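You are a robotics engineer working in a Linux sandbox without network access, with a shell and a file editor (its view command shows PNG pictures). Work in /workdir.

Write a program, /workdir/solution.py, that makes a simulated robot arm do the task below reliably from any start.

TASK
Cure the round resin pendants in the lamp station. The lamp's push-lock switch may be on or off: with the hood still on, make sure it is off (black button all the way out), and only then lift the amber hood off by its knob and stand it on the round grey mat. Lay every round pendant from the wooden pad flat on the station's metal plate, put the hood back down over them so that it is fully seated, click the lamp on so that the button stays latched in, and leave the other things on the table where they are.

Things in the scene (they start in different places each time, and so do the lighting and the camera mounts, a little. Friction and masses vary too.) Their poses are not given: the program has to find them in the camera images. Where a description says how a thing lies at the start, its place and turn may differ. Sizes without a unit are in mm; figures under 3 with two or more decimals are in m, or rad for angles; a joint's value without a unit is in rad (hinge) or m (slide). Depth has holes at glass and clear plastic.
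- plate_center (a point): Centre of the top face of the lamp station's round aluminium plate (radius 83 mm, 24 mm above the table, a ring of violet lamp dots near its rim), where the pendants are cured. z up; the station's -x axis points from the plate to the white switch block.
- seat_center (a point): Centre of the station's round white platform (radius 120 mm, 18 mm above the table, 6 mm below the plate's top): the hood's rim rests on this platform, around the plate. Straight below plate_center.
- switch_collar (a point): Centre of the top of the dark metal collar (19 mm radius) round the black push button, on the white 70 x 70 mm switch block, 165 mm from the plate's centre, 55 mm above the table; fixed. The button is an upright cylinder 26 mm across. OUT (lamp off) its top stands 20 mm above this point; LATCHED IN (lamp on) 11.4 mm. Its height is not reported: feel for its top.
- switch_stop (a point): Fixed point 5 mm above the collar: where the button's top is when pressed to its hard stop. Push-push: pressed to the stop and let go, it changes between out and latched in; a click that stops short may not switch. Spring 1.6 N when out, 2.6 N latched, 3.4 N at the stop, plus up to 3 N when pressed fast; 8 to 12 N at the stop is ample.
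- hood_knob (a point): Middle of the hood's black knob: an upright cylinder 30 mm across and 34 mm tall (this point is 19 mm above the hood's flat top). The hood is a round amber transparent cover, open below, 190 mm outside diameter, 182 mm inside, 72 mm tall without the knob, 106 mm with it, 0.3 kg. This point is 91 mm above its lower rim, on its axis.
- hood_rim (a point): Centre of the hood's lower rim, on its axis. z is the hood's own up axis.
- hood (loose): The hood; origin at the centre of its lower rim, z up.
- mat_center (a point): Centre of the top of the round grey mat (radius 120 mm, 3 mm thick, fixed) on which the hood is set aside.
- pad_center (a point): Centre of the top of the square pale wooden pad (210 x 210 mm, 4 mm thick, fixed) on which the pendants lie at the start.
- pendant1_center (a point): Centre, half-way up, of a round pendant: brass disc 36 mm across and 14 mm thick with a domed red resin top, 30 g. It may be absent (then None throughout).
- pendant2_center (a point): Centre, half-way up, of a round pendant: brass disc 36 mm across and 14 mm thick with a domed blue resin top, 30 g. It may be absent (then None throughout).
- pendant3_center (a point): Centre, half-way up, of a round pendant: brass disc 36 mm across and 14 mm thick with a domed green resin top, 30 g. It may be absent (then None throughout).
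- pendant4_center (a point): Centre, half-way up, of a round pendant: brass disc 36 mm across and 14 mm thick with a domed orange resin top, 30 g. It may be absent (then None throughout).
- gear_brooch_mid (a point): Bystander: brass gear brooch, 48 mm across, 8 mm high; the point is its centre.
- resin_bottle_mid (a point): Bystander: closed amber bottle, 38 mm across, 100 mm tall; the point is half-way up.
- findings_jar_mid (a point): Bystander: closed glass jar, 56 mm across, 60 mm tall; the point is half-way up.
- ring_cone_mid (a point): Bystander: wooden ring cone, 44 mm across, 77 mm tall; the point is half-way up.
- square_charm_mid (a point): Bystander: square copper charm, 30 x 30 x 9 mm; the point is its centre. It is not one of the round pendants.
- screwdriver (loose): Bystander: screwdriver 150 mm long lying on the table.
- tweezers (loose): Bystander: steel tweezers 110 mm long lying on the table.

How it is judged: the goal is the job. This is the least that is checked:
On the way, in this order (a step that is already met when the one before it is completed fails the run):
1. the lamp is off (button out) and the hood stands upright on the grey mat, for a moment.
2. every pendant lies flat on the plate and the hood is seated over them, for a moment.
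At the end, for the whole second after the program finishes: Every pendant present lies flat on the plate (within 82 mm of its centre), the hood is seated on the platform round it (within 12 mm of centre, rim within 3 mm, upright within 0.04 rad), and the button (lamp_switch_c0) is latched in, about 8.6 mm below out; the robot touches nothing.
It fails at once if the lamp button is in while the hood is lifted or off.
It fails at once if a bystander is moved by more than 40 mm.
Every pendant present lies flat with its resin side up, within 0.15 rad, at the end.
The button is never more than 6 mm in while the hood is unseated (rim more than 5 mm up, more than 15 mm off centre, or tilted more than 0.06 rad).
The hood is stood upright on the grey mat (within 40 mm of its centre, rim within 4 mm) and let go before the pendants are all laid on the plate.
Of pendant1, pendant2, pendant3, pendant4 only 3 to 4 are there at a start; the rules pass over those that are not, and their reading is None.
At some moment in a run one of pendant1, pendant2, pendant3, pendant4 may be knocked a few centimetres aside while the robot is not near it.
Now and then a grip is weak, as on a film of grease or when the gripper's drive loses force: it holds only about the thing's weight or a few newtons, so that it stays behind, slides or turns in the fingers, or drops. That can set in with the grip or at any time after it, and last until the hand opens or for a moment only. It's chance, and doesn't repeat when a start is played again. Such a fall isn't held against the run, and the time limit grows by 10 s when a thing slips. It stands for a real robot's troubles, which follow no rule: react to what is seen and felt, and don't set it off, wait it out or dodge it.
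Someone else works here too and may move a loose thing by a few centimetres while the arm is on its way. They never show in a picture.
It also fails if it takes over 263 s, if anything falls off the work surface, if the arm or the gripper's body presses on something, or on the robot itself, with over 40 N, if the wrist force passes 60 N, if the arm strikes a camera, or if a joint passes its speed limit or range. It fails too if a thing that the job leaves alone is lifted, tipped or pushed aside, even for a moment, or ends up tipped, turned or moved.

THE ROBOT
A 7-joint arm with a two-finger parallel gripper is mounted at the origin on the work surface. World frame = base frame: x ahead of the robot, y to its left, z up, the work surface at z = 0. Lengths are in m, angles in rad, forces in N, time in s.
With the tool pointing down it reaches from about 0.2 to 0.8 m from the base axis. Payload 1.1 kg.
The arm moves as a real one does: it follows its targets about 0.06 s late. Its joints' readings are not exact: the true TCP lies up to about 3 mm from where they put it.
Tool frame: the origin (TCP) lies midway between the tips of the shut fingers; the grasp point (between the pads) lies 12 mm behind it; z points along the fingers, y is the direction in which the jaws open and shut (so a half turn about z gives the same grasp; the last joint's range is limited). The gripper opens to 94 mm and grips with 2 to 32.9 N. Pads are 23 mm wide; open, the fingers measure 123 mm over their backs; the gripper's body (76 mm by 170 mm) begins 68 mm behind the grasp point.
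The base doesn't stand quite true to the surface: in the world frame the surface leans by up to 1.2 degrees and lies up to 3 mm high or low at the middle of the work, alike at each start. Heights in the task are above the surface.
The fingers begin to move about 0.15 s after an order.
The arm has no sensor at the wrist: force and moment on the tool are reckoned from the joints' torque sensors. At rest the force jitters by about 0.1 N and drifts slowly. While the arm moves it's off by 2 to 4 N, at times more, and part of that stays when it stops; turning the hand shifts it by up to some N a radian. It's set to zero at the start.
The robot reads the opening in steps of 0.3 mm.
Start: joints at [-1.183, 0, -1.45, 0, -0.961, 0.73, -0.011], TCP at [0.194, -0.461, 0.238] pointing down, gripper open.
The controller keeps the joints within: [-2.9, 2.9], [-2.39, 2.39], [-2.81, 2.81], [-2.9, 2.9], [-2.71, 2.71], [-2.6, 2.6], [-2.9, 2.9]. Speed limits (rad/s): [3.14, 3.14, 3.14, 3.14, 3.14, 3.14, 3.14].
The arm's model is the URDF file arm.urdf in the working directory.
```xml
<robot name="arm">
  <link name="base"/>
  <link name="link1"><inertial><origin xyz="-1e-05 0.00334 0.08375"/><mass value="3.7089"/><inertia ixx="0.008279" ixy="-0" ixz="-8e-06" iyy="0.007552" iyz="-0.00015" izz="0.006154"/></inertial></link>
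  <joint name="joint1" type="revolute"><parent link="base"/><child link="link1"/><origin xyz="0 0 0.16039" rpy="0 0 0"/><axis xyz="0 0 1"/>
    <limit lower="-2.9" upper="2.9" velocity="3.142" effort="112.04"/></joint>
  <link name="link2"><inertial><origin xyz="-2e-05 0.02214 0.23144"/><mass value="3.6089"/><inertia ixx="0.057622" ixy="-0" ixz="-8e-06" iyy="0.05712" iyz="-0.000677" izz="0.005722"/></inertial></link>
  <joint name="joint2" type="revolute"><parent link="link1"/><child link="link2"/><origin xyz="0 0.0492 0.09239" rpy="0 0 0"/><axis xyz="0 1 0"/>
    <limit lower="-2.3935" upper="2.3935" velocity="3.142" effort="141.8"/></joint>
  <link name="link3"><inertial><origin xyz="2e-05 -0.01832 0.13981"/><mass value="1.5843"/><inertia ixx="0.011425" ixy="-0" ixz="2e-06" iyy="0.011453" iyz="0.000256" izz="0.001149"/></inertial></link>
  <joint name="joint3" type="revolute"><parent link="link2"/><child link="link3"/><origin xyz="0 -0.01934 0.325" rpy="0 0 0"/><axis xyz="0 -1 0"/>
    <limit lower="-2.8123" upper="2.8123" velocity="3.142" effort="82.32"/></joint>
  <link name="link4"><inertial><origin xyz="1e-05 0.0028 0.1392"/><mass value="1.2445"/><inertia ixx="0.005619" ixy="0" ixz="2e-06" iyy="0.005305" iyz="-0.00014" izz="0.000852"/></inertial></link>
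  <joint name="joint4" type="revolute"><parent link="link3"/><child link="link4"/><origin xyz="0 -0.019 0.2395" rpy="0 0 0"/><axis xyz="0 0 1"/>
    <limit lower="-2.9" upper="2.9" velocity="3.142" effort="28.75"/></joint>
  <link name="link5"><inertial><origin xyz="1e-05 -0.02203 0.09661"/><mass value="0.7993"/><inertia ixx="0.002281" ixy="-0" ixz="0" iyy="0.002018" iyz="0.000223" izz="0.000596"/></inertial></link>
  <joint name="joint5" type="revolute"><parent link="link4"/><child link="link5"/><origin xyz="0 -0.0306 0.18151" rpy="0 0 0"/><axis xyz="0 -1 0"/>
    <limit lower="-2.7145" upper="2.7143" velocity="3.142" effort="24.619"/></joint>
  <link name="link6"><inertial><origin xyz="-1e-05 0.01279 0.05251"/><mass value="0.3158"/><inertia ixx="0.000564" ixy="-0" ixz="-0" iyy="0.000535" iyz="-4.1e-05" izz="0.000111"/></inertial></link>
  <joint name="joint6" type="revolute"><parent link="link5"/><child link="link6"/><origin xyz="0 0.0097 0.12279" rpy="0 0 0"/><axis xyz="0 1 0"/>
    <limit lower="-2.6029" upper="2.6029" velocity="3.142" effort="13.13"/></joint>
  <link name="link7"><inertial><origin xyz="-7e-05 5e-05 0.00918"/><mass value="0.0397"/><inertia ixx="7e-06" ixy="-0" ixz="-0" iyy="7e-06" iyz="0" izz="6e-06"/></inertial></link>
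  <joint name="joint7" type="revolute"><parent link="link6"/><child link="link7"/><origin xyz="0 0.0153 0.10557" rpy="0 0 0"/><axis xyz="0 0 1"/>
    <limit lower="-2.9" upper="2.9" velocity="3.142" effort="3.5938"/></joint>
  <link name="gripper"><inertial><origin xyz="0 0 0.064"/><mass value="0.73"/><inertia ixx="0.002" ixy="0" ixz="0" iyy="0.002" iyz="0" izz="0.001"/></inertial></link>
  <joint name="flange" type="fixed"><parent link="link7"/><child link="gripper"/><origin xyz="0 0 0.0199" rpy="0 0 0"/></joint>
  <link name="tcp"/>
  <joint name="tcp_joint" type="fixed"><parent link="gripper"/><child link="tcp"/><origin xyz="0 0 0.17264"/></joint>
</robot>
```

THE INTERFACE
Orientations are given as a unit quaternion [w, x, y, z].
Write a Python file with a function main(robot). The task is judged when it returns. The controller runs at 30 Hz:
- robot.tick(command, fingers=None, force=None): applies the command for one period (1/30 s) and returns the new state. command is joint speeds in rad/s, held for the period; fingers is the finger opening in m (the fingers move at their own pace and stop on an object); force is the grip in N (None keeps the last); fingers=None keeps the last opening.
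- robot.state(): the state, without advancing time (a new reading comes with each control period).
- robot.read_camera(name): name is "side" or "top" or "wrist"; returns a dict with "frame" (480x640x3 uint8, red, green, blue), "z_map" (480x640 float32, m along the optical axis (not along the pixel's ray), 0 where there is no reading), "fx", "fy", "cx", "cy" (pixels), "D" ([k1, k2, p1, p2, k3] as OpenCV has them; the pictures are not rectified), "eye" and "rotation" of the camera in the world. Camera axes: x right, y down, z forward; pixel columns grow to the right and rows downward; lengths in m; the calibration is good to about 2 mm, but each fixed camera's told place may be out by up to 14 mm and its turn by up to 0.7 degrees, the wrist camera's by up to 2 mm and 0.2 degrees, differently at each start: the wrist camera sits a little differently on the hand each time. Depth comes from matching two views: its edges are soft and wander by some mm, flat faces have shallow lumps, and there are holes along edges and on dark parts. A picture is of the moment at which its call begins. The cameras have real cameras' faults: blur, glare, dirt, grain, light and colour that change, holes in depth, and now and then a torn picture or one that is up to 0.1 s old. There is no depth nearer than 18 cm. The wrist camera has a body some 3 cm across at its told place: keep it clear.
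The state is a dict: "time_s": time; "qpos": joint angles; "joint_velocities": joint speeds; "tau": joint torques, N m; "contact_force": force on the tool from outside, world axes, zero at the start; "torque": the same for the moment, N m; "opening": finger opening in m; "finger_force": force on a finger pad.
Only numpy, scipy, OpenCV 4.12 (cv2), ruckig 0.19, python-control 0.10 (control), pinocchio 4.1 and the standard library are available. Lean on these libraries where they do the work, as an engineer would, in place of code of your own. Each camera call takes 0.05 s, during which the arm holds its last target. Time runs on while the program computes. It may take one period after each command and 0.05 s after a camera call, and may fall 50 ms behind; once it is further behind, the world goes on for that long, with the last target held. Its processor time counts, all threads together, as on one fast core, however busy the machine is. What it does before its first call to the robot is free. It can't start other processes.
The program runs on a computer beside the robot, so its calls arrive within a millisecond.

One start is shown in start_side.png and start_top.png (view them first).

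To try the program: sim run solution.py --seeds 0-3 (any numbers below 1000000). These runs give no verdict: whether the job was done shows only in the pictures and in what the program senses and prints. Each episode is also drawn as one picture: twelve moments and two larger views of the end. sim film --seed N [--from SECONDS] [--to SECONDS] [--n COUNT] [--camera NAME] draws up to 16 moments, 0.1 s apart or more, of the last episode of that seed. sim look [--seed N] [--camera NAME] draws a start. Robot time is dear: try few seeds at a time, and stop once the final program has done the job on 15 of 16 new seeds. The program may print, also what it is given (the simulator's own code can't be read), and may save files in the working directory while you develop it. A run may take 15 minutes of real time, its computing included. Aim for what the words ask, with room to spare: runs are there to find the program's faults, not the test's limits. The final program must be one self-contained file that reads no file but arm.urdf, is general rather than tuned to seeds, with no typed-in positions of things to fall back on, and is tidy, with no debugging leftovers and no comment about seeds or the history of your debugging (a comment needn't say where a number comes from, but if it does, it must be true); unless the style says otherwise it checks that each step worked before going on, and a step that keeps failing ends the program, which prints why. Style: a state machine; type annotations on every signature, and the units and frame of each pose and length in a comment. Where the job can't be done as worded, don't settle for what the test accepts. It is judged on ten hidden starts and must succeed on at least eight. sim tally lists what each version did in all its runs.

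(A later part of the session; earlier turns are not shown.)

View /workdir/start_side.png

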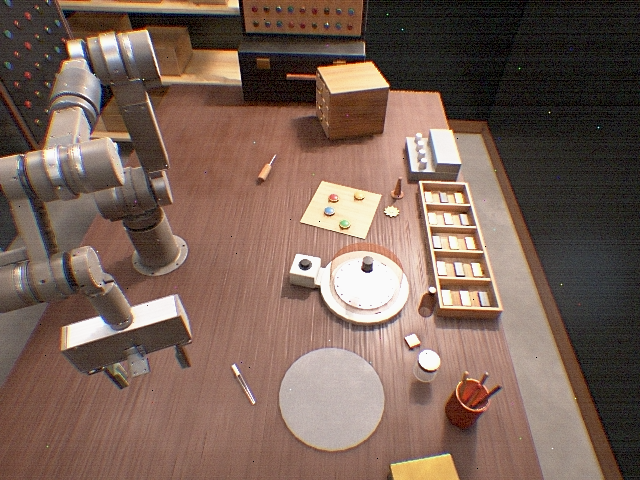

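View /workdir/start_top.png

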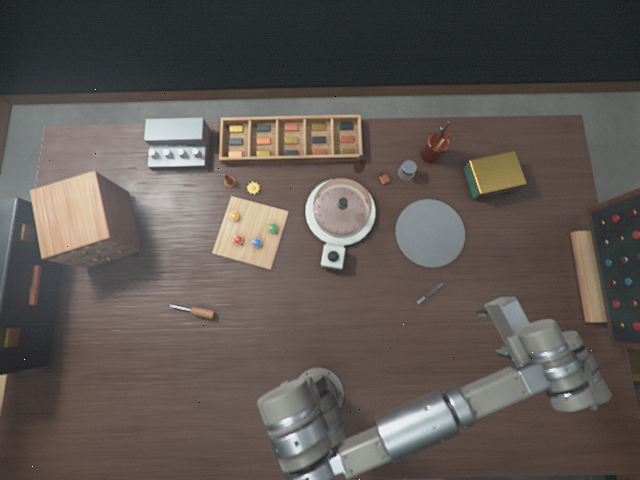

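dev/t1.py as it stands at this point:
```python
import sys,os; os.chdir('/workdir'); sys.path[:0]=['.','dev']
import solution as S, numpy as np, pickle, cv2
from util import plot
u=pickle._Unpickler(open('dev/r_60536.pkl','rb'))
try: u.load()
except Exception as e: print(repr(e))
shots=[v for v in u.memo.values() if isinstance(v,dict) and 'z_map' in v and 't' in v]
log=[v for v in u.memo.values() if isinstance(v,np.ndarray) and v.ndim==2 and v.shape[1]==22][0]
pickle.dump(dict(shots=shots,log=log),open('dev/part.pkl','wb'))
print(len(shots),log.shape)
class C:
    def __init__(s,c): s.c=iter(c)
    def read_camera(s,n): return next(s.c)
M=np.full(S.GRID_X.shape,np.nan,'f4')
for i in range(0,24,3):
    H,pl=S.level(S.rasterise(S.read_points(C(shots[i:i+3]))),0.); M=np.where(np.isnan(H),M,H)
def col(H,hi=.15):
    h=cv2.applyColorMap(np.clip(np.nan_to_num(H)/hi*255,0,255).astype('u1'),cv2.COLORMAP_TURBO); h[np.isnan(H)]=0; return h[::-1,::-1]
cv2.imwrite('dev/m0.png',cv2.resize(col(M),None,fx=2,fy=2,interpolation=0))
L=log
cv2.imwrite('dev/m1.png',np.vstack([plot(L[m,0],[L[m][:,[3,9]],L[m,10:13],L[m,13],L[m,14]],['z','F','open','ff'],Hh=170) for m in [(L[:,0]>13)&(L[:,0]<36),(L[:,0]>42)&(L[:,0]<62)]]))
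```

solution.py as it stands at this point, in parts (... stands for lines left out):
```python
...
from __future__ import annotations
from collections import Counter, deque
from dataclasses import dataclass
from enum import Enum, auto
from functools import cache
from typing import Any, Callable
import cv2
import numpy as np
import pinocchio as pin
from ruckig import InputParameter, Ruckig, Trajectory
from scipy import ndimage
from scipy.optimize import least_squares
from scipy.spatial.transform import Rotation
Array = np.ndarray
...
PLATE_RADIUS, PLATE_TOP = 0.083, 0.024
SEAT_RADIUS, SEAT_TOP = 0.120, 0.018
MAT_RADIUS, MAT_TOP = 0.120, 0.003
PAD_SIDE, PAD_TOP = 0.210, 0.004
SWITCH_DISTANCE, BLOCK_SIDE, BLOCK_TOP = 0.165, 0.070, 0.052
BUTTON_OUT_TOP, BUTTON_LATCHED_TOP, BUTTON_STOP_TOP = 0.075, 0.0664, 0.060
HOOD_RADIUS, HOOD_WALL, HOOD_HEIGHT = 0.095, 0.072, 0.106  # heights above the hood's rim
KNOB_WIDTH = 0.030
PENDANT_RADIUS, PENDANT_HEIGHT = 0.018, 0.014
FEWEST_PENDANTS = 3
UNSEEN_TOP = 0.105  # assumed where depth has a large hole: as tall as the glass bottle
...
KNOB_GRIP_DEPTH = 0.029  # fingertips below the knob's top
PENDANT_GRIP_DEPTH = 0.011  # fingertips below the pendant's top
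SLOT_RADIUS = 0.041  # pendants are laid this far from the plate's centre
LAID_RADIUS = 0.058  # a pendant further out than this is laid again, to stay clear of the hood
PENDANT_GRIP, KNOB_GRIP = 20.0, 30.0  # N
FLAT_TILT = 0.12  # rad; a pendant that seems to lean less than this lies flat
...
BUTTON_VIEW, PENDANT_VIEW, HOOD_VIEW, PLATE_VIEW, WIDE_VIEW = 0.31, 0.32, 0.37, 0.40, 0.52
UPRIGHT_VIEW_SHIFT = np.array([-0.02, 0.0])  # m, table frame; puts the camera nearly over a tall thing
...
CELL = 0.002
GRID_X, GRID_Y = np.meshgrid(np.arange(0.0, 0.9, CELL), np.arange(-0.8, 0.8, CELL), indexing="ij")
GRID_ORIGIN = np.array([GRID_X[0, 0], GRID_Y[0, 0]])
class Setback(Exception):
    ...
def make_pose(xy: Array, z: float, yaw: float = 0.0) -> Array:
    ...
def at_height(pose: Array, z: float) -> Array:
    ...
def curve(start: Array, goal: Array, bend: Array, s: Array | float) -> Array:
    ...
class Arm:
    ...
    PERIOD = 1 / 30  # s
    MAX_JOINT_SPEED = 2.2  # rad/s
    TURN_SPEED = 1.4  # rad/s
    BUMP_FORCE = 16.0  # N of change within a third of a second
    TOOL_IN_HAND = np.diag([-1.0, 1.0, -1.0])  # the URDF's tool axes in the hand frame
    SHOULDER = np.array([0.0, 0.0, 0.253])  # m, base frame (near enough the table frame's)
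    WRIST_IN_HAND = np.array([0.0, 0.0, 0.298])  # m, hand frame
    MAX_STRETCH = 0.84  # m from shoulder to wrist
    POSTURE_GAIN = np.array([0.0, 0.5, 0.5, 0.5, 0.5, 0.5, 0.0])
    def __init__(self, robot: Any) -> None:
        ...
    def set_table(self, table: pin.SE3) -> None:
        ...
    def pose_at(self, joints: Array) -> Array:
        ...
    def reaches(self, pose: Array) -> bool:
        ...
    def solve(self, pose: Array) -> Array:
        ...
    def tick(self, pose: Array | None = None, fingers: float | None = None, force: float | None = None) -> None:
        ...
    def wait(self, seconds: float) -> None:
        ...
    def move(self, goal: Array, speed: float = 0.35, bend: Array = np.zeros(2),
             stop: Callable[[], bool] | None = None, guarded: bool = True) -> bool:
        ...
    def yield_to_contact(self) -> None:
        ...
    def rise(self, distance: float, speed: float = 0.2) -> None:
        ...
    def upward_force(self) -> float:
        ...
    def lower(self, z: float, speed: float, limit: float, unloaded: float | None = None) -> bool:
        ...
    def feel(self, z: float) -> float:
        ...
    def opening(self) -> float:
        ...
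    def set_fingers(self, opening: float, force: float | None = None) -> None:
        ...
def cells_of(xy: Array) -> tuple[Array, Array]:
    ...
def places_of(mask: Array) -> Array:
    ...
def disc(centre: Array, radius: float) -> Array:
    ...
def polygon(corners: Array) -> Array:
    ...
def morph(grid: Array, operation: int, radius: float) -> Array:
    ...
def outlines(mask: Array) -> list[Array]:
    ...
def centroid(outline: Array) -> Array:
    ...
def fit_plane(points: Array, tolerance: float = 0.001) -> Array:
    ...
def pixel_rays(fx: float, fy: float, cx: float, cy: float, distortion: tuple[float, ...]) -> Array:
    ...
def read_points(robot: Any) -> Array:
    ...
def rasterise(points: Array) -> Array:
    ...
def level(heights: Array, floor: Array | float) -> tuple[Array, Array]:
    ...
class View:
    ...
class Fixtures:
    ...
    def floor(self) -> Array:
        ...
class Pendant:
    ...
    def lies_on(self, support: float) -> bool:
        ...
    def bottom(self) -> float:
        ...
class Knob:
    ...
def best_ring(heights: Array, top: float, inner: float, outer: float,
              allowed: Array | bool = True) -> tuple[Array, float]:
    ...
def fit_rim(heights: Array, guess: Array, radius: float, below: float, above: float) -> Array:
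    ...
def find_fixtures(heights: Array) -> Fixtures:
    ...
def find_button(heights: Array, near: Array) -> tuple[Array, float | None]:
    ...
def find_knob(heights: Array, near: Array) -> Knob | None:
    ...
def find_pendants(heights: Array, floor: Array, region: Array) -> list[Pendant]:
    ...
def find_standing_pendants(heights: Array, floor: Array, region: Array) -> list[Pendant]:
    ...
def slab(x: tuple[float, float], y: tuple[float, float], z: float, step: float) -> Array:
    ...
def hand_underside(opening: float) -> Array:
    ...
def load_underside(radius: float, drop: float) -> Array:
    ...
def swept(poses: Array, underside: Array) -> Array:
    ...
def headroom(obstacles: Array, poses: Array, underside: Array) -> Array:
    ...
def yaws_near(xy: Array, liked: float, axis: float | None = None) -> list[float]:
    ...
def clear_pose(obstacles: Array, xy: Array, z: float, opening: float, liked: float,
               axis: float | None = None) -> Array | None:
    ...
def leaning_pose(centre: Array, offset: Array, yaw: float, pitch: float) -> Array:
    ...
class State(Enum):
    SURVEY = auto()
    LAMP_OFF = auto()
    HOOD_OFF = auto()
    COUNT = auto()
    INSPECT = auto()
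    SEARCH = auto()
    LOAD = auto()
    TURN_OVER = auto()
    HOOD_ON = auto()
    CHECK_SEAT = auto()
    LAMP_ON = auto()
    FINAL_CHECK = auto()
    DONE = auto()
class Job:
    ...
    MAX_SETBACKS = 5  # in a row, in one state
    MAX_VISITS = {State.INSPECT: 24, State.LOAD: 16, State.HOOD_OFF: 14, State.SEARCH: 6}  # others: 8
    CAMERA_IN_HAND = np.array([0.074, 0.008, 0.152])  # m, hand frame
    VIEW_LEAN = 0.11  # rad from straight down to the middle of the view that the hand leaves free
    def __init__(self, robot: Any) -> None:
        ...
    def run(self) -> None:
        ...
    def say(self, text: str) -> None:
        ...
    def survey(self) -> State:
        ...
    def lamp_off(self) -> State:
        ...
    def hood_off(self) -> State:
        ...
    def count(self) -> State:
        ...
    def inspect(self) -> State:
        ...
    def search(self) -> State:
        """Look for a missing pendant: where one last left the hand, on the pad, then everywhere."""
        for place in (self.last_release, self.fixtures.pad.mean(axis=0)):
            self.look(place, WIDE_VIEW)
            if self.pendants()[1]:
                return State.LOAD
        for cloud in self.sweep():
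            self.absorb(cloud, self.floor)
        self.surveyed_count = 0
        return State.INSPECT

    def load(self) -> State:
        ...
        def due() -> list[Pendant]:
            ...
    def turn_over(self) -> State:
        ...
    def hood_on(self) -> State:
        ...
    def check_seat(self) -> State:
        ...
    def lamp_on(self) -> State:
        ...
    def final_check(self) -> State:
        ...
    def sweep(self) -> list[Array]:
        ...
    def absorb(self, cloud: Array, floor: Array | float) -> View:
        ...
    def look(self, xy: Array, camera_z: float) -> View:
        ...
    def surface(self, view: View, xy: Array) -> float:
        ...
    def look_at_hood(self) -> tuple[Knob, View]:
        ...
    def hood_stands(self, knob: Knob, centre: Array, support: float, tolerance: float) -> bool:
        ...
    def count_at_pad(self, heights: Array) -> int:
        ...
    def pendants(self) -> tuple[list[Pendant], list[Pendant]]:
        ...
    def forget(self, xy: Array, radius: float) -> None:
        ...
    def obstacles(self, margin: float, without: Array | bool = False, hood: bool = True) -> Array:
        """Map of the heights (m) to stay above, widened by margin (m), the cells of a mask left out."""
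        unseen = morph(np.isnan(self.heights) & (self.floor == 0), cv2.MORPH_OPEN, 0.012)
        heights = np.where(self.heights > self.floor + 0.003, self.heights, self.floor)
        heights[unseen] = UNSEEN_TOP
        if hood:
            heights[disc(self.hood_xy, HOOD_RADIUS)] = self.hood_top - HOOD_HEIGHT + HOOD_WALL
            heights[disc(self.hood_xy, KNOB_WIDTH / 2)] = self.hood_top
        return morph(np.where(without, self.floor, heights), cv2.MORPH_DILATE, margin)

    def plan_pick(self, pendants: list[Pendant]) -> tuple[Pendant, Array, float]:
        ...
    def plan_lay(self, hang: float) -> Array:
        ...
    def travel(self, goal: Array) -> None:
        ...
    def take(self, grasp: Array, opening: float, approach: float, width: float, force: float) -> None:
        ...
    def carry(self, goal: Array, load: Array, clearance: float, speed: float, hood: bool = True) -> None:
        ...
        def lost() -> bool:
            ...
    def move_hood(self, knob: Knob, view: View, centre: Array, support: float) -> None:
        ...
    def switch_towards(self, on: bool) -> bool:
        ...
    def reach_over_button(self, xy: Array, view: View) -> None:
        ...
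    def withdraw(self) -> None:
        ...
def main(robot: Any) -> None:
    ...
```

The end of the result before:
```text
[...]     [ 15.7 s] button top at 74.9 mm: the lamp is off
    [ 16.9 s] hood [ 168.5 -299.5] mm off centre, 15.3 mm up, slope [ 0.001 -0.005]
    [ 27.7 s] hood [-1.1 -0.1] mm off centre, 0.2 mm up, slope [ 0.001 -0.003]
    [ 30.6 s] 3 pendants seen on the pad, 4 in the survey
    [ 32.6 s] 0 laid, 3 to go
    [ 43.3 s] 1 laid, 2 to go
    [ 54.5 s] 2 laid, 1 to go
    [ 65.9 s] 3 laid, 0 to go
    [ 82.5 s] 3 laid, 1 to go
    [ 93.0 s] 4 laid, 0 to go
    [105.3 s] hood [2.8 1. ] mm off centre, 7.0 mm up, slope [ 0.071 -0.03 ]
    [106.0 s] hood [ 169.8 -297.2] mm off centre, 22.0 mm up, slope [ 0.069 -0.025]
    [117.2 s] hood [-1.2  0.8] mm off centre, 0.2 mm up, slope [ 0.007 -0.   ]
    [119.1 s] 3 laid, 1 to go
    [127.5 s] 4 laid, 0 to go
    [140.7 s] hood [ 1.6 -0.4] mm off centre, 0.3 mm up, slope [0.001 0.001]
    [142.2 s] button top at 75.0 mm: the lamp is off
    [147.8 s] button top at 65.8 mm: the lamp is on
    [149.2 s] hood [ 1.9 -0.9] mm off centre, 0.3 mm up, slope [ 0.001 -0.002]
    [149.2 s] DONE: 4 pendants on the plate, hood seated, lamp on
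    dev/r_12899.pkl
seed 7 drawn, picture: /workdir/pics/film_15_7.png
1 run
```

```bash
cd /workdir; python3 - <<'E'
exec(open('dev/rp.py').read())
o=load(12899); ts=[s['t'] for s in o['shots'][::3]]
M=np.full(S.GRID_X.shape,np.nan,'f4'); ims=[]
for i,t in enumerate(ts):
    H=view(o,i,0. if i<7 else None)[0]; M=np.where(np.isnan(H),M,H)
    if round(t,1) in (10.7,30.6,82.5) or 66<t<70:
        ims.append(cv2.putText(col(M if round(t,1) in (10.7,82.5) else H)[50:350,250:650].copy(),str(round(t,1)),(5,20),0,.7,(255,255,255),2))
        print(t,[(p.xy.round(3).tolist(),round(p.top*1e3,1),round(p.tilt,2),p.domed) for p in S.find_pendants(M,o['floor'],np.ones(H.shape,bool))])
ims+=[ims[0]*0]*(6-len(ims))
cv2.imwrite('dev/m0.png',np.vstack([np.hstack(ims[k:k+3]) for k in (0,3)]))
E
```

View /workdir/dev/m0.png

```text
30.6333 [([0.47, -0.267], 17.8, 0.03, True), ([0.551, -0.174], 18.5, 0.01, True), ([0.534, -0.277], 18.5, 0.01, True)]
67.3167 [([0.472, -0.266], 18.2, 0.01, True), ([0.654, 0.12], 37.9, 0.02, True), ([0.586, 0.18], 38.1, 0.03, True), ([0.537, 0.149], 38.0, 0.01, True)]
69.3 [([0.654, 0.12], 37.9, 0.02, True), ([0.586, 0.18], 38.1, 0.03, True), ([0.537, 0.149], 38.0, 0.01, True)]
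82.4583 [([0.655, 0.12], 38.3, 0.03, True), ([0.364, -0.174], 14.5, 0.02, True), ([0.537, 0.15], 37.9, 0.02, True), ([0.587, 0.18], 38.5, 0.02, True)]
```

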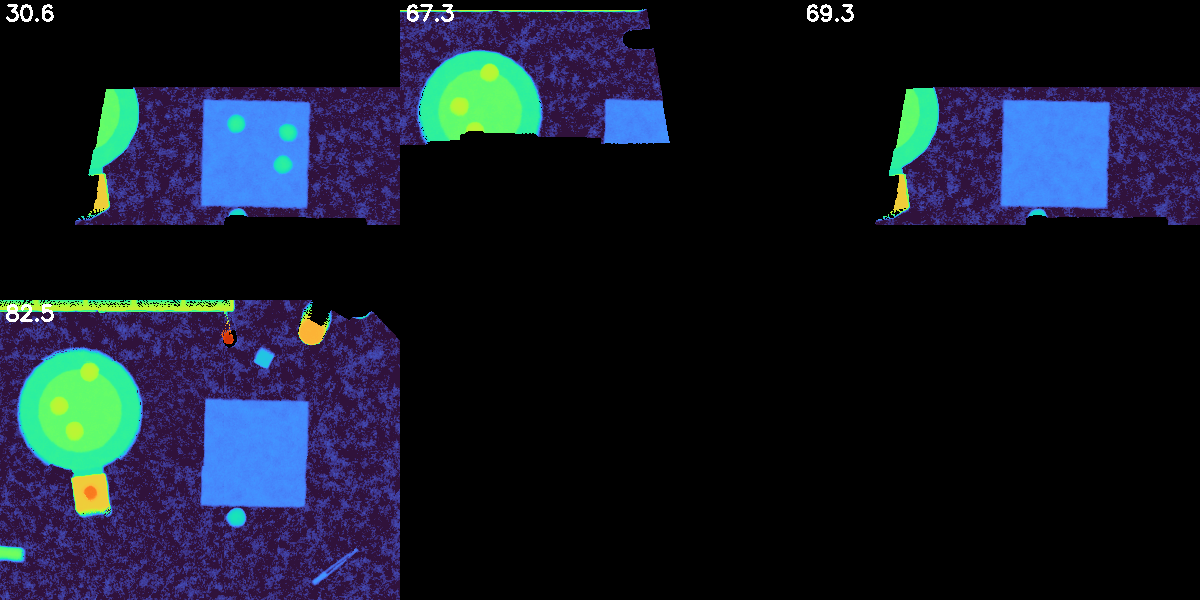

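```bash
cd /workdir; python3 - <<'E'
exec(open('dev/rp.py').read())
for n in (12899,12732,12741,12840):
    o=load(n); E=o['heights']-o['floor']
    for thr in (.002,.003):
        lab,k=S.ndimage.label(E>thr,np.ones((3,3))); out=[]
        for j in range(1,k+1):
            m=lab==j; c=S.places_of(m).mean(0)
            if c[0]<.42 and c[1]<-.1 : out.append((c.round(2).tolist(),int(m.sum()),round(float(E[m].max())*1e3,1)))
        print(n,thr,k,out[:8])
E
python3 - <<'E'
s=open('/workdir/solution.py').read()
def rep(a,b):
    global s
    assert s.count(a)==1,(s.count(a),a); s=s.replace(a,b)
rep('''one last left the hand, on the pad, then everywhere."""
        for place in (self.last_release, self.fixtures.pad.mean(axis=0)):
''','''one last left the hand, around the pad, then everywhere."""
        pad, shift = self.fixtures.pad.mean(axis=0), np.array([0.08, 0.0])  # m, table frame
        for place in (self.last_release, pad - shift, pad + shift):
''')
rep('self.heights > self.floor + 0.003','self.heights > self.floor + 0.002')
open('/workdir/solution.py','w').write(s)
E
sed -n '/^class State/,$p' solution.py
```

```text
12899 0.002 102 [([0.25, -0.36], 126, 5.3), ([0.26, -0.36], 8, 2.2), ([0.27, -0.38], 3, 2.4), ([0.3, -0.41], 12, 2.7)]
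12899 0.003 68 [([0.24, -0.34], 66, 5.3), ([0.27, -0.38], 1, 3.3), ([0.28, -0.4], 2, 3.4), ([0.28, -0.39], 1, 3.0), ([0.28, -0.4], 3, 3.3)]
12732 0.002 140 [([0.23, -0.26], 79, 5.3), ([0.25, -0.29], 10, 2.9), ([0.25, -0.28], 1, 2.2), ([0.26, -0.29], 2, 2.3), ([0.28, -0.32], 48, 3.0), ([0.28, -0.46], 1, 3.1), ([0.28, -0.47], 1, 2.8), ([0.28, -0.47], 1, 2.4)]
12732 0.003 111 [([0.23, -0.26], 60, 5.3), ([0.28, -0.46], 1, 3.1), ([0.29, -0.47], 1, 3.3), ([0.37, -0.51], 1, 3.2), ([0.38, -0.51], 1, 3.4), ([0.38, -0.52], 1, 3.4), ([0.39, -0.52], 1, 3.3), ([0.39, -0.52], 1, 3.1)]
12741 0.002 102 [([0.28, -0.32], 77, 5.4), ([0.3, -0.34], 3, 2.7), ([0.3, -0.33], 6, 2.7), ([0.3, -0.35], 5, 2.3), ([0.31, -0.35], 2, 2.2), ([0.31, -0.36], 2, 2.1), ([0.31, -0.37], 2, 2.0), ([0.31, -0.37], 3, 2.3)]
12741 0.003 68 [([0.28, -0.31], 55, 5.4)]
12840 0.002 111 [([0.19, -0.4], 71, 5.3), ([0.2, -0.44], 1, 2.3), ([0.2, -0.43], 1, 2.0), ([0.2, -0.45], 4, 2.7), ([0.2, -0.45], 1, 2.0), ([0.2, -0.47], 1, 2.1), ([0.21, -0.45], 9, 2.4), ([0.2, -0.44], 1, 2.1)]
12840 0.003 71 [([0.19, -0.4], 54, 5.3)]
class State(Enum):
    SURVEY = auto()
    LAMP_OFF = auto()
    HOOD_OFF = auto()
    COUNT = auto()
    INSPECT = auto()
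    SEARCH = auto()
    LOAD = auto()
    TURN_OVER = auto()
    HOOD_ON = auto()
    CHECK_SEAT = auto()
    LAMP_ON = auto()
    FINAL_CHECK = auto()
    DONE = auto()


class Job:
    """The state machine: each step does one thing and returns the state that follows."""

    MAX_SETBACKS = 5  # in a row, in one state
    MAX_VISITS = {State.INSPECT: 24, State.LOAD: 16, State.HOOD_OFF: 14, State.SEARCH: 6}  # others: 8
    CAMERA_IN_HAND = np.array([0.074, 0.008, 0.152])  # m, hand frame
    VIEW_LEAN = 0.11  # rad from straight down to the middle of the view that the hand leaves free

    def __init__(self, robot: Any) -> None:
        self.robot = robot
        self.arm = Arm(robot)
        self.fixtures: Fixtures
        self.floor: Array  # map, m above the surface
        self.heights = np.full(GRID_X.shape, np.nan, np.float32)  # all that was seen, m above the surface
        self.hood_xy = np.zeros(2)  # where the hood was last, m, table frame
        self.hood_top = 0.0  # the knob's top there, m above the surface
        self.plate_z = PLATE_TOP  # where the arm meets the plate, m, table frame
        self.tip_error: float | None = None  # how much higher the fingertips touch a thing than it is seen, m
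        self.pendant_count = 0  # at least so many are there
        self.surveyed_count = 0  # likely so many; one knocked during the survey may be counted twice
        self.turn_yaw = 0.0  # of the last quarter turn, so that the next goes the same way; rad, table frame
        self.last_release = np.zeros(2)  # where a pendant last left the hand, m, table frame

    def run(self) -> None:
        steps: dict[State, Callable[[], State]] = {
            State.SURVEY: self.survey, State.LAMP_OFF: self.lamp_off, State.HOOD_OFF: self.hood_off,
            State.COUNT: self.count, State.INSPECT: self.inspect, State.SEARCH: self.search,
            State.LOAD: self.load, State.TURN_OVER: self.turn_over, State.HOOD_ON: self.hood_on,
            State.CHECK_SEAT: self.check_seat, State.LAMP_ON: self.lamp_on, State.FINAL_CHECK: self.final_check}
        after_setback = {State.LOAD: State.INSPECT, State.HOOD_ON: State.HOOD_OFF}
        state = State.SURVEY
        visits: Counter[State] = Counter()
        setbacks: Counter[State] = Counter()
        while state is not State.DONE:
            visits[state] += 1
            if visits[state] > self.MAX_VISITS.get(state, 8):
                self.say(f"GAVE UP: {state.name} was tried {visits[state] - 1} times and its result does not hold")
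                return
            try:
                following = steps[state]()
                setbacks[state] = 0
            except Setback as setback:
                setbacks[state] += 1
                self.say(f"{state.name}: {setback}")
                self.withdraw()
                if setbacks[state] >= self.MAX_SETBACKS:
                    self.say(f"GAVE UP: {state.name} keeps failing: {setback}")
                    return
                following = after_setback.get(state, state)
            state = following
        self.say(f"DONE: {self.pendant_count} pendants on the plate, hood seated, lamp on")

    def say(self, text: str) -> None:
        print(f"[{self.arm.state['time_s']:5.1f} s] {text}")

    # ---- steps

    def survey(self) -> State:
        """Map the table and find the fixtures."""
        clouds = self.sweep()
        a, b, c = fit_plane(np.vstack([cloud[::50] for cloud in clouds]), 0.002)
        lean = Rotation.align_vectors([[-a, -b, 1.0]], [[0.0, 0.0, 1.0]])[0]
        self.arm.set_table(pin.SE3(lean.as_matrix(), np.array([0.0, 0.0, c])))
        for cloud in clouds:
            self.absorb(cloud, 0.0)
        self.fixtures = find_fixtures(self.heights)
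        self.floor = self.fixtures.floor()
        self.hood_xy, self.hood_top = self.fixtures.station, SEAT_TOP + HOOD_HEIGHT
        self.surveyed_count = self.count_at_pad(self.heights)
        self.say(f"station {self.fixtures.station.round(3)}, switch {self.fixtures.switch.round(3)}, "
                 f"mat {self.fixtures.mat.round(3)}, pad {self.fixtures.pad.mean(axis=0).round(3)}")
        return State.LAMP_OFF

    def lamp_off(self) -> State:
        return State.HOOD_OFF if self.switch_towards(on=False) else State.LAMP_OFF

    def hood_off(self) -> State:
        """Stand the hood on the mat, unless it is seen to stand there."""
        knob, view = self.look_at_hood()
        if self.hood_stands(knob, self.fixtures.mat, MAT_TOP, 0.022):
            return State.INSPECT if self.pendant_count else State.COUNT
        self.move_hood(knob, view, self.fixtures.mat, MAT_TOP)
        return State.HOOD_OFF

    def count(self) -> State:
        """Count the pendants in a single view of the pad, in which none can appear twice."""
        self.pendant_count = self.count_at_pad(self.look(self.fixtures.pad.mean(axis=0), WIDE_VIEW).heights)
        self.say(f"{self.pendant_count} pendants seen on the pad, {self.surveyed_count} in the survey")
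        return State.INSPECT

    def inspect(self) -> State:
        """Look at the plate and decide what is left to do."""
        view = self.look(self.fixtures.station, PLATE_VIEW)
        self.fixtures.station = fit_rim(view.heights, self.fixtures.station, PLATE_RADIUS, SEAT_TOP, PLATE_TOP)
        self.floor = self.fixtures.floor()
        self.plate_z = PLATE_TOP + self.surface(view, self.fixtures.station)
        laid, strays = self.pendants()
        self.say(f"{len(laid)} laid, {len(strays)} to go")
        if strays:
            return State.LOAD
        self.pendant_count = max(self.pendant_count, len(laid))
        if len(laid) < max(self.pendant_count, self.surveyed_count, FEWEST_PENDANTS):
            return State.SEARCH
        return State.HOOD_ON

    def search(self) -> State:
        """Look for a missing pendant: where one last left the hand, around the pad, then everywhere."""
        pad, shift = self.fixtures.pad.mean(axis=0), np.array([0.08, 0.0])  # m, table frame
        for place in (self.last_release, pad - shift, pad + shift):
            self.look(place, WIDE_VIEW)
            if self.pendants()[1]:
                return State.LOAD
        for cloud in self.sweep():
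            self.absorb(cloud, self.floor)
        self.surveyed_count = 0
        return State.INSPECT

    def load(self) -> State:
        """Take one pendant to the plate; those that are not resin side up go last, and by way of the pad."""
        def due() -> list[Pendant]:
            strays = self.pendants()[1]
            return [pendant for pendant in strays if pendant.domed] or strays

        if not due():
            return State.SEARCH
        target = min(due(), key=lambda pendant: np.linalg.norm(pendant.xy - self.fixtures.station))
        view = self.look(target.xy, PENDANT_VIEW)
        in_view = [pendant for pendant in due() if np.isfinite(view.heights[disc(pendant.xy, 0.024)]).mean() > 0.7]
        if not in_view:
            self.say("the pendant is not as it was last seen")
            return State.LOAD
        pendant, grasp, opening = self.plan_pick(sorted(in_view, key=lambda p: np.linalg.norm(p.xy - target.xy)))
        hang = grasp[2] - pendant.bottom()  # m from the TCP down to the pendant's lowest point
        surface = self.surface(view, pendant.xy)  # m, table frame
        self.last_release = pendant.xy
        self.take(at_height(grasp, grasp[2] + surface), opening, 0.030, 2 * PENDANT_RADIUS, PENDANT_GRIP)
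        self.forget(pendant.xy, PENDANT_RADIUS + 0.005)
        try:
            goal = (self.plan_lay(hang) if pendant.domed
                    else make_pose(self.fixtures.pad.mean(axis=0), PAD_TOP + hang + surface, grasp[3]))
            self.carry(goal, load_underside(PENDANT_RADIUS, hang), 0.012, 0.20)
            self.arm.move(at_height(self.arm.pose, goal[2] + 0.008), 0.10)
            self.arm.lower(goal[2], 0.02, 5.0)
            self.arm.set_fingers(2 * PENDANT_RADIUS + 0.010)
        finally:
            self.last_release = self.arm.pose[:2]
        self.arm.rise(0.040)
        return State.INSPECT if pendant.domed else State.TURN_OVER

    def turn_over(self) -> State:
        """Bring the pendant on the pad a quarter turn nearer to lying resin side up.

        One that lies face down is gripped aslant and stood on its rim. One that stands is gripped
        from above and leant the same way until it topples.
        """
        view = self.look(self.last_release, PENDANT_VIEW)
        pendant = min(self.pendants()[1], key=lambda p: np.linalg.norm(p.xy - self.last_release), default=None)
        if pendant is None or pendant.domed or np.linalg.norm(pendant.xy - self.last_release) > 0.06:
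            return State.LOAD
        self.say(f"turning a pendant that {'lies face down' if pendant.axis is None else 'stands on its rim'}")
        # The pendant's centre in the hand frame (m), its height over its base (m), the hand's two pitches (rad).
        offset, height, pitches = ((np.array([0.0055, 0.0, 0.0015]), PENDANT_HEIGHT / 2, (0.70, -0.87))
                                   if pendant.axis is None else (np.array([0.0, 0.0, 0.009]), PENDANT_RADIUS, (0.0, -0.75)))
        obstacles = self.obstacles(0.012, without=disc(pendant.xy, PENDANT_RADIUS + 0.007))
        aloft = np.r_[pendant.xy, pendant.bottom() + PENDANT_RADIUS + 0.006]  # its centre, m above the surface
        for yaw in yaws_near(pendant.xy, self.turn_yaw, pendant.axis):
            swing = np.array([leaning_pose(aloft, offset, yaw, pitch) for pitch in np.linspace(*pitches, 8)])
            if all(map(self.arm.reaches, swing)) and headroom(obstacles, swing, hand_underside(0.054)).min() > 0.005:
                break
        else:
            raise Setback("there is no room to turn a pendant over")
        self.turn_yaw = yaw
        base = pendant.bottom() + self.surface(view, pendant.xy)  # m, table frame
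        grasp = leaning_pose(np.r_[pendant.xy, base + height], offset, yaw, pitches[0])
        release = leaning_pose(np.r_[pendant.xy, base + PENDANT_RADIUS], offset, yaw, pitches[1])
        self.take(grasp, 0.054, 0.035, 2 * PENDANT_RADIUS, PENDANT_GRIP)
        self.forget(pendant.xy, PENDANT_RADIUS + 0.005)
        self.last_release = pendant.xy
        self.arm.rise(0.020, 0.10)
        self.arm.move(at_height(release, release[2] + 0.012))
        self.arm.lower(release[2] - 0.001, 0.015, 4.0)
        self.arm.set_fingers(0.054)
        self.arm.rise(0.050, 0.10)
        return State.TURN_OVER

    def hood_on(self) -> State:
        knob, view = self.look_at_hood()
        self.move_hood(knob, view, self.fixtures.station, SEAT_TOP)
        return State.CHECK_SEAT

    def check_seat(self) -> State:
        """A hood that is not seated rests on something: it comes off again and the plate is inspected."""
        seated = self.hood_stands(self.look_at_hood()[0], self.fixtures.station, SEAT_TOP, 0.009)
        return State.LAMP_ON if seated else State.HOOD_OFF

    def lamp_on(self) -> State:
        return State.FINAL_CHECK if self.switch_towards(on=True) else State.LAMP_ON

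    def final_check(self) -> State:
        seated = self.hood_stands(self.look_at_hood()[0], self.fixtures.station, SEAT_TOP, 0.011)
        return State.DONE if seated else State.LAMP_OFF

    # ---- looking

    def sweep(self) -> list[Array]:
        """Point clouds (m, base frame) from an arc of views over the table in front of the robot."""
        radius, height = 0.52, 0.37  # m, of the TCP's arc
        self.arm.move(at_height(self.arm.pose, max(self.arm.pose[2], 0.28)))
        clouds = []
        for azimuth in np.linspace(-0.96, 0.96, 7):
            self.arm.move(make_pose(radius * np.array([np.cos(azimuth), np.sin(azimuth)]), height,
                                    azimuth - np.pi / 2), 0.45)
            self.arm.wait(0.25)
            clouds.append(read_points(self.robot))
        return clouds

    def absorb(self, cloud: Array, floor: Array | float) -> View:
        """Enter a point cloud (m, base frame) into the map, levelled against the floor (m)."""
        table = self.arm.table
        view = View(*level(rasterise((cloud - table.translation) @ table.rotation), floor))
        self.heights = np.where(np.isnan(view.heights), self.heights, view.heights)
        return view

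    def look(self, xy: Array, camera_z: float) -> View:
        """View xy (m, table frame) from above, with the camera at height camera_z (m)."""
        camera = np.array([xy[0] + self.VIEW_LEAN * camera_z, xy[1], camera_z])
        tcp = camera - self.CAMERA_IN_HAND
        pose = make_pose(tcp[:2], tcp[2])
        while not self.arm.reaches(pose):
            pose[:2] *= 0.99
        self.travel(pose)
        self.arm.wait(0.3)
        return self.absorb(read_points(self.robot), self.floor)

    def surface(self, view: View, xy: Array) -> float:
        """The TCP's z (m, table frame) at which the fingertips would meet the bare table at xy (m)."""
        return float(view.plane @ [xy[0], xy[1], 1.0]) + (self.tip_error or 0.0)

    def look_at_hood(self) -> tuple[Knob, View]:
        """Find the hood near where it was last, and measure it from straight above its knob."""
        for camera_z in (HOOD_VIEW, WIDE_VIEW, HOOD_VIEW):
            expected = self.hood_xy
            view = self.look(expected + UPRIGHT_VIEW_SHIFT, camera_z)
            knob = find_knob(view.heights, expected)
            if knob is not None:
                self.forget(expected, 0.03)
                self.hood_xy, self.hood_top = knob.xy, knob.top
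                if camera_z == HOOD_VIEW and np.linalg.norm(knob.xy - expected) < 0.04:
                    return knob, view
        raise Setback("the hood's knob was not found")

    def hood_stands(self, knob: Knob, centre: Array, support: float, tolerance: float) -> bool:
        """Whether the hood stands on a support (height, m) within tolerance (m) of centre (m, table frame)."""
        offset, gap = knob.xy - centre, knob.top - HOOD_HEIGHT - support  # m
        self.say(f"hood {(offset * 1000).round(1)} mm off centre, {gap * 1000:.1f} mm up, slope {knob.slope.round(3)}")
        return bool(np.linalg.norm(offset) < tolerance and abs(gap) < 0.002)

    def count_at_pad(self, heights: Array) -> int:
        """How many pendants lie flat on or beside the pad in a map (m above the surface)."""
        region = disc(self.fixtures.pad.mean(axis=0), PAD_SIDE) & (self.floor <= PAD_TOP)
        return sum(pendant.domed and pendant.lies_on(self.floor[cells_of(pendant.xy)])
                   for pendant in find_pendants(heights, self.floor, region))

    def pendants(self) -> tuple[list[Pendant], list[Pendant]]:
        """The pendants in the map: those that lie well on the plate, and the rest."""
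        station, pad = self.fixtures.station, self.fixtures.pad.mean(axis=0)
        region = disc(station, 0.17) | disc(pad, 0.22) | disc((station + pad) / 2, 0.20)
        region &= ~disc(self.fixtures.switch, 0.028) & ~disc(self.hood_xy, HOOD_RADIUS)  # button and knob are round too
        laid, strays = [], []
        for pendant in find_pendants(self.heights, self.floor, region):
            lies_well = (pendant.domed and pendant.lies_on(PLATE_TOP)
                         and np.linalg.norm(pendant.xy - station) < LAID_RADIUS)
            (laid if lies_well else strays).append(pendant)
            region &= ~disc(pendant.xy, PENDANT_RADIUS + 0.004)
        return laid, strays + find_standing_pendants(self.heights, self.floor, region)

    def forget(self, xy: Array, radius: float) -> None:
        """Clear the map within radius (m) of xy (m, table frame)."""
        self.heights = np.where(disc(xy, radius), self.floor, self.heights)

    # ---- planning

    def obstacles(self, margin: float, without: Array | bool = False, hood: bool = True) -> Array:
        """Map of the heights (m) to stay above, widened by margin (m), the cells of a mask left out."""
        unseen = morph(np.isnan(self.heights) & (self.floor == 0), cv2.MORPH_OPEN, 0.012)
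        heights = np.where(self.heights > self.floor + 0.002, self.heights, self.floor)
        heights[unseen] = UNSEEN_TOP
        if hood:
            heights[disc(self.hood_xy, HOOD_RADIUS)] = self.hood_top - HOOD_HEIGHT + HOOD_WALL
            heights[disc(self.hood_xy, KNOB_WIDTH / 2)] = self.hood_top
        return morph(np.where(without, self.floor, heights), cv2.MORPH_DILATE, margin)

    def plan_pick(self, pendants: list[Pendant]) -> tuple[Pendant, Array, float]:
        """The first pendant that the fingers can get around, the grasp pose and the opening (m)."""
        for margin, opening, rise in ((0.010, 0.058, 0.0), (0.006, 0.050, 0.0), (0.004, 0.046, 0.003),
                                      (0.002, 0.044, 0.005)):  # m
            for pendant in pendants:
                obstacles = self.obstacles(margin, without=disc(pendant.xy, PENDANT_RADIUS + 0.005))
                pose = clear_pose(obstacles, pendant.xy, pendant.top - PENDANT_GRIP_DEPTH + rise, opening, 0.0,
                                  pendant.axis)
                if pose is not None:
                    return pendant, pose, opening
        raise Setback("there is no room for the fingers around a pendant")

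    def plan_lay(self, hang: float) -> Array:
        """Pose at which to lay down a pendant whose base hangs hang (m) below the TCP."""
        station = self.fixtures.station
        away = station - self.fixtures.pad.mean(axis=0)
        angles = np.arctan2(away[1], away[0]) + np.radians([0, 90, -90, 180, *range(0, 360, 15)])
        slots = [*(station + SLOT_RADIUS * np.c_[np.cos(angles), np.sin(angles)]), station]
        for margin in (0.010, 0.006, 0.002):  # m
            obstacles = self.obstacles(margin)
            for slot in slots:
                if obstacles[disc(slot, PENDANT_RADIUS)].max() < PLATE_TOP + 0.004:
                    pose = clear_pose(obstacles, slot, PLATE_TOP + max(hang, 0.003), 0.046, self.arm.pose[3])
                    if pose is not None:
                        return at_height(pose, self.plate_z + hang)
        raise Setback("there is no room on the plate")

    # ---- handling

    def travel(self, goal: Array) -> None:
        """Take the empty hand to the goal pose, over everything in the map."""
        start = self.arm.pose
        path = curve(start, goal, np.zeros(2), np.linspace(0, 1, 40))
        room = headroom(self.obstacles(0.010), path, hand_underside(self.arm.opening)) - 0.010  # m
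        if room.min() >= 0:
            self.arm.move(goal)
            return
        z = (path[:, 2] - room).max()  # m
        for waypoint in (at_height(start, max(start[2], z)), at_height(goal, max(goal[2], z))):
            self.arm.move(waypoint)
        self.arm.move(goal, 0.15)

    def take(self, grasp: Array, opening: float, approach: float, width: float, force: float) -> None:
        """Come down from approach (m) above the grasp pose and grip a thing of a width (m) with force (N)."""
        self.arm.tick(fingers=opening, force=force)
        self.travel(at_height(grasp, grasp[2] + approach))
        self.arm.set_fingers(opening)
        if self.arm.lower(grasp[2], 0.04, 6.0):
            if self.arm.pose[2] > grasp[2] + 0.005:
                raise Setback("the fingers landed on something")
            self.arm.rise(0.001)
        self.arm.set_fingers(0.0, force)
        if abs(self.arm.opening - width) > 0.003:
            raise Setback(f"the fingers closed to {self.arm.opening * 1000:.1f} mm, not {width * 1000:.0f} mm")

    def carry(self, goal: Array, load: Array, clearance: float, speed: float, hood: bool = True) -> None:
        """Carry the load (underside, m, hand frame) to above the goal pose at speed (m/s).

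        The way is the lowest that clears everything by clearance (m), so that a drop is a short one,
        and it keeps off other things where it can.
        """
        start, held = self.arm.pose, self.arm.opening
        underside = np.vstack([hand_underside(held), load])
        obstacles = self.obstacles(0.012, hood=hood)
        things = obstacles > morph(self.floor.clip(max=PLATE_TOP), cv2.MORPH_DILATE, 0.018) + 0.004
        heading = np.arctan2(*(goal - start)[1::-1])
        ways = []
        for bow in np.linspace(-0.12, 0.12, 25):  # m
            bend = bow * np.array([-np.sin(heading), np.cos(heading)])
            path = curve(start, goal, bend, np.linspace(0, 1, 40))
            z = max((path[:, 2] - headroom(obstacles, path, underside)).max(), start[2], goal[2]) + clearance  # m
            over_things = things[cells_of(swept(path, load)[..., :2])].mean()
            ways.append((z + 0.1 * abs(bow) + 0.5 * over_things, z, bend))
        _, z, bend = min(ways, key=lambda way: way[0])

        def lost() -> bool:
            return self.arm.opening < held - 0.005

        if (not self.arm.move(at_height(start, z), 0.10, stop=lost)
                or not self.arm.move(at_height(goal, z), speed, bend, lost)):
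            raise Setback("the load slipped out of the fingers")

    def move_hood(self, knob: Knob, view: View, centre: Array, support: float) -> None:
        """Take the hood by its knob and stand it at centre (m, table frame) on a support (height, m)."""
        slope = knob.slope if np.linalg.norm(knob.slope) > 0.07 else np.zeros(2)
        xy = knob.xy + slope * KNOB_GRIP_DEPTH
        grasp = clear_pose(self.obstacles(0.010), xy, knob.top - KNOB_GRIP_DEPTH, 0.064, 0.0)
        if grasp is None:
            raise Setback("there is no room for the hand at the knob")
        ahead, sideways, _ = pin.rpy.rpyToMatrix(0.0, 0.0, -grasp[3]) @ np.r_[slope, 0.0]
        grasp += [0.0, 0.0, self.surface(view, xy), 0.0, -ahead, sideways]
        self.take(grasp, 0.064, KNOB_GRIP_DEPTH + 0.014, KNOB_WIDTH, KNOB_GRIP)
        self.forget(knob.xy, 0.03)
        hang = HOOD_HEIGHT - (knob.top + self.surface(view, xy) - self.arm.pose[2])  # m from the TCP down to the rim
        goal = make_pose(centre, support + hang + self.surface(view, xy), grasp[3])
        try:
            # The clearance lets the knob slide most of its length in the fingers without the rim catching.
            self.carry(goal, load_underside(HOOD_RADIUS, hang), 0.025, 0.16, hood=False)
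            self.arm.wait(0.3)
            hanging = self.arm.upward_force()
            if not self.arm.lower(goal[2] + 0.009, 0.04, 7.0, hanging):
                self.arm.lower(goal[2] - 0.005, 0.012, 6.0, hanging)
            self.arm.set_fingers(0.064)
        finally:
            self.hood_xy, self.hood_top = self.arm.pose[:2], support + HOOD_HEIGHT
        self.arm.rise(KNOB_GRIP_DEPTH + 0.02)

    def switch_towards(self, on: bool) -> bool:
        """True if the lamp is found to be as wanted; otherwise click the button once.

        The button's top is felt if it gives no depth, and also the first time that it does: the
        difference between sight and touch tells how far the fingertips are from their reckoned height.
        """
        view = self.look(self.fixtures.switch + UPRIGHT_VIEW_SHIFT, BUTTON_VIEW)
        xy, top = find_button(view.heights, self.fixtures.switch)
        if top is None or self.tip_error is None:
            self.reach_over_button(xy, view)
            felt = self.arm.feel(BUTTON_STOP_TOP + self.surface(view, xy)) - self.surface(view, xy)  # m
            self.arm.rise(0.012)
            if top is None:
                top = felt
            elif abs(felt - top) < 0.007:
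                self.tip_error = felt - top
            else:
                raise Setback(f"the button is seen at {top * 1000:.1f} mm but felt at {felt * 1000:.1f} mm")
        latched = top < (BUTTON_OUT_TOP + BUTTON_LATCHED_TOP) / 2
        self.say(f"button top at {top * 1000:.1f} mm: the lamp is {'on' if latched else 'off'}")
        if latched == on:
            return True
        self.reach_over_button(xy, view)
        stop_z = BUTTON_STOP_TOP + self.surface(view, xy)  # m
        free = self.arm.upward_force()
        if not self.arm.lower(stop_z + 0.004, 0.025, 10.0, free):
            self.arm.lower(stop_z - 0.006, 0.006, 9.0, free)
        self.arm.wait(0.2)
        self.arm.rise(0.03, 0.05)
        return False

    def reach_over_button(self, xy: Array, view: View) -> None:
        """Bring the shut fingers to just above the button at xy (m, table frame)."""
        along = self.fixtures.station - xy
        pose = clear_pose(self.obstacles(0.010, without=disc(xy, 0.03)), xy, BUTTON_STOP_TOP, 0.0,
                          np.arctan2(along[1], along[0]))
        if pose is None:
            raise Setback("there is no room for the hand at the button")
        self.arm.tick(fingers=0.0, force=20.0)
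        self.travel(at_height(pose, BUTTON_OUT_TOP + 0.012 + self.surface(view, xy)))
        self.arm.set_fingers(0.0)

    def withdraw(self) -> None:
        """After a setback: set down whatever is still held, let go and lift the hand clear."""
        self.arm.wait(0.3)
        if self.arm.opening > 0.005 and self.arm.state["finger_force"] > 10.0:
            self.arm.lower(max(self.arm.pose[2] - 0.08, 0.002), 0.025, 6.0)
        if self.arm.opening > 0.005:
            self.arm.set_fingers(min(self.arm.opening + 0.012, 0.09))
        if self.arm.pose[2] < 0.2:
            self.arm.rise(0.05)


def main(robot: Any) -> None:
    Job(robot).run()
```

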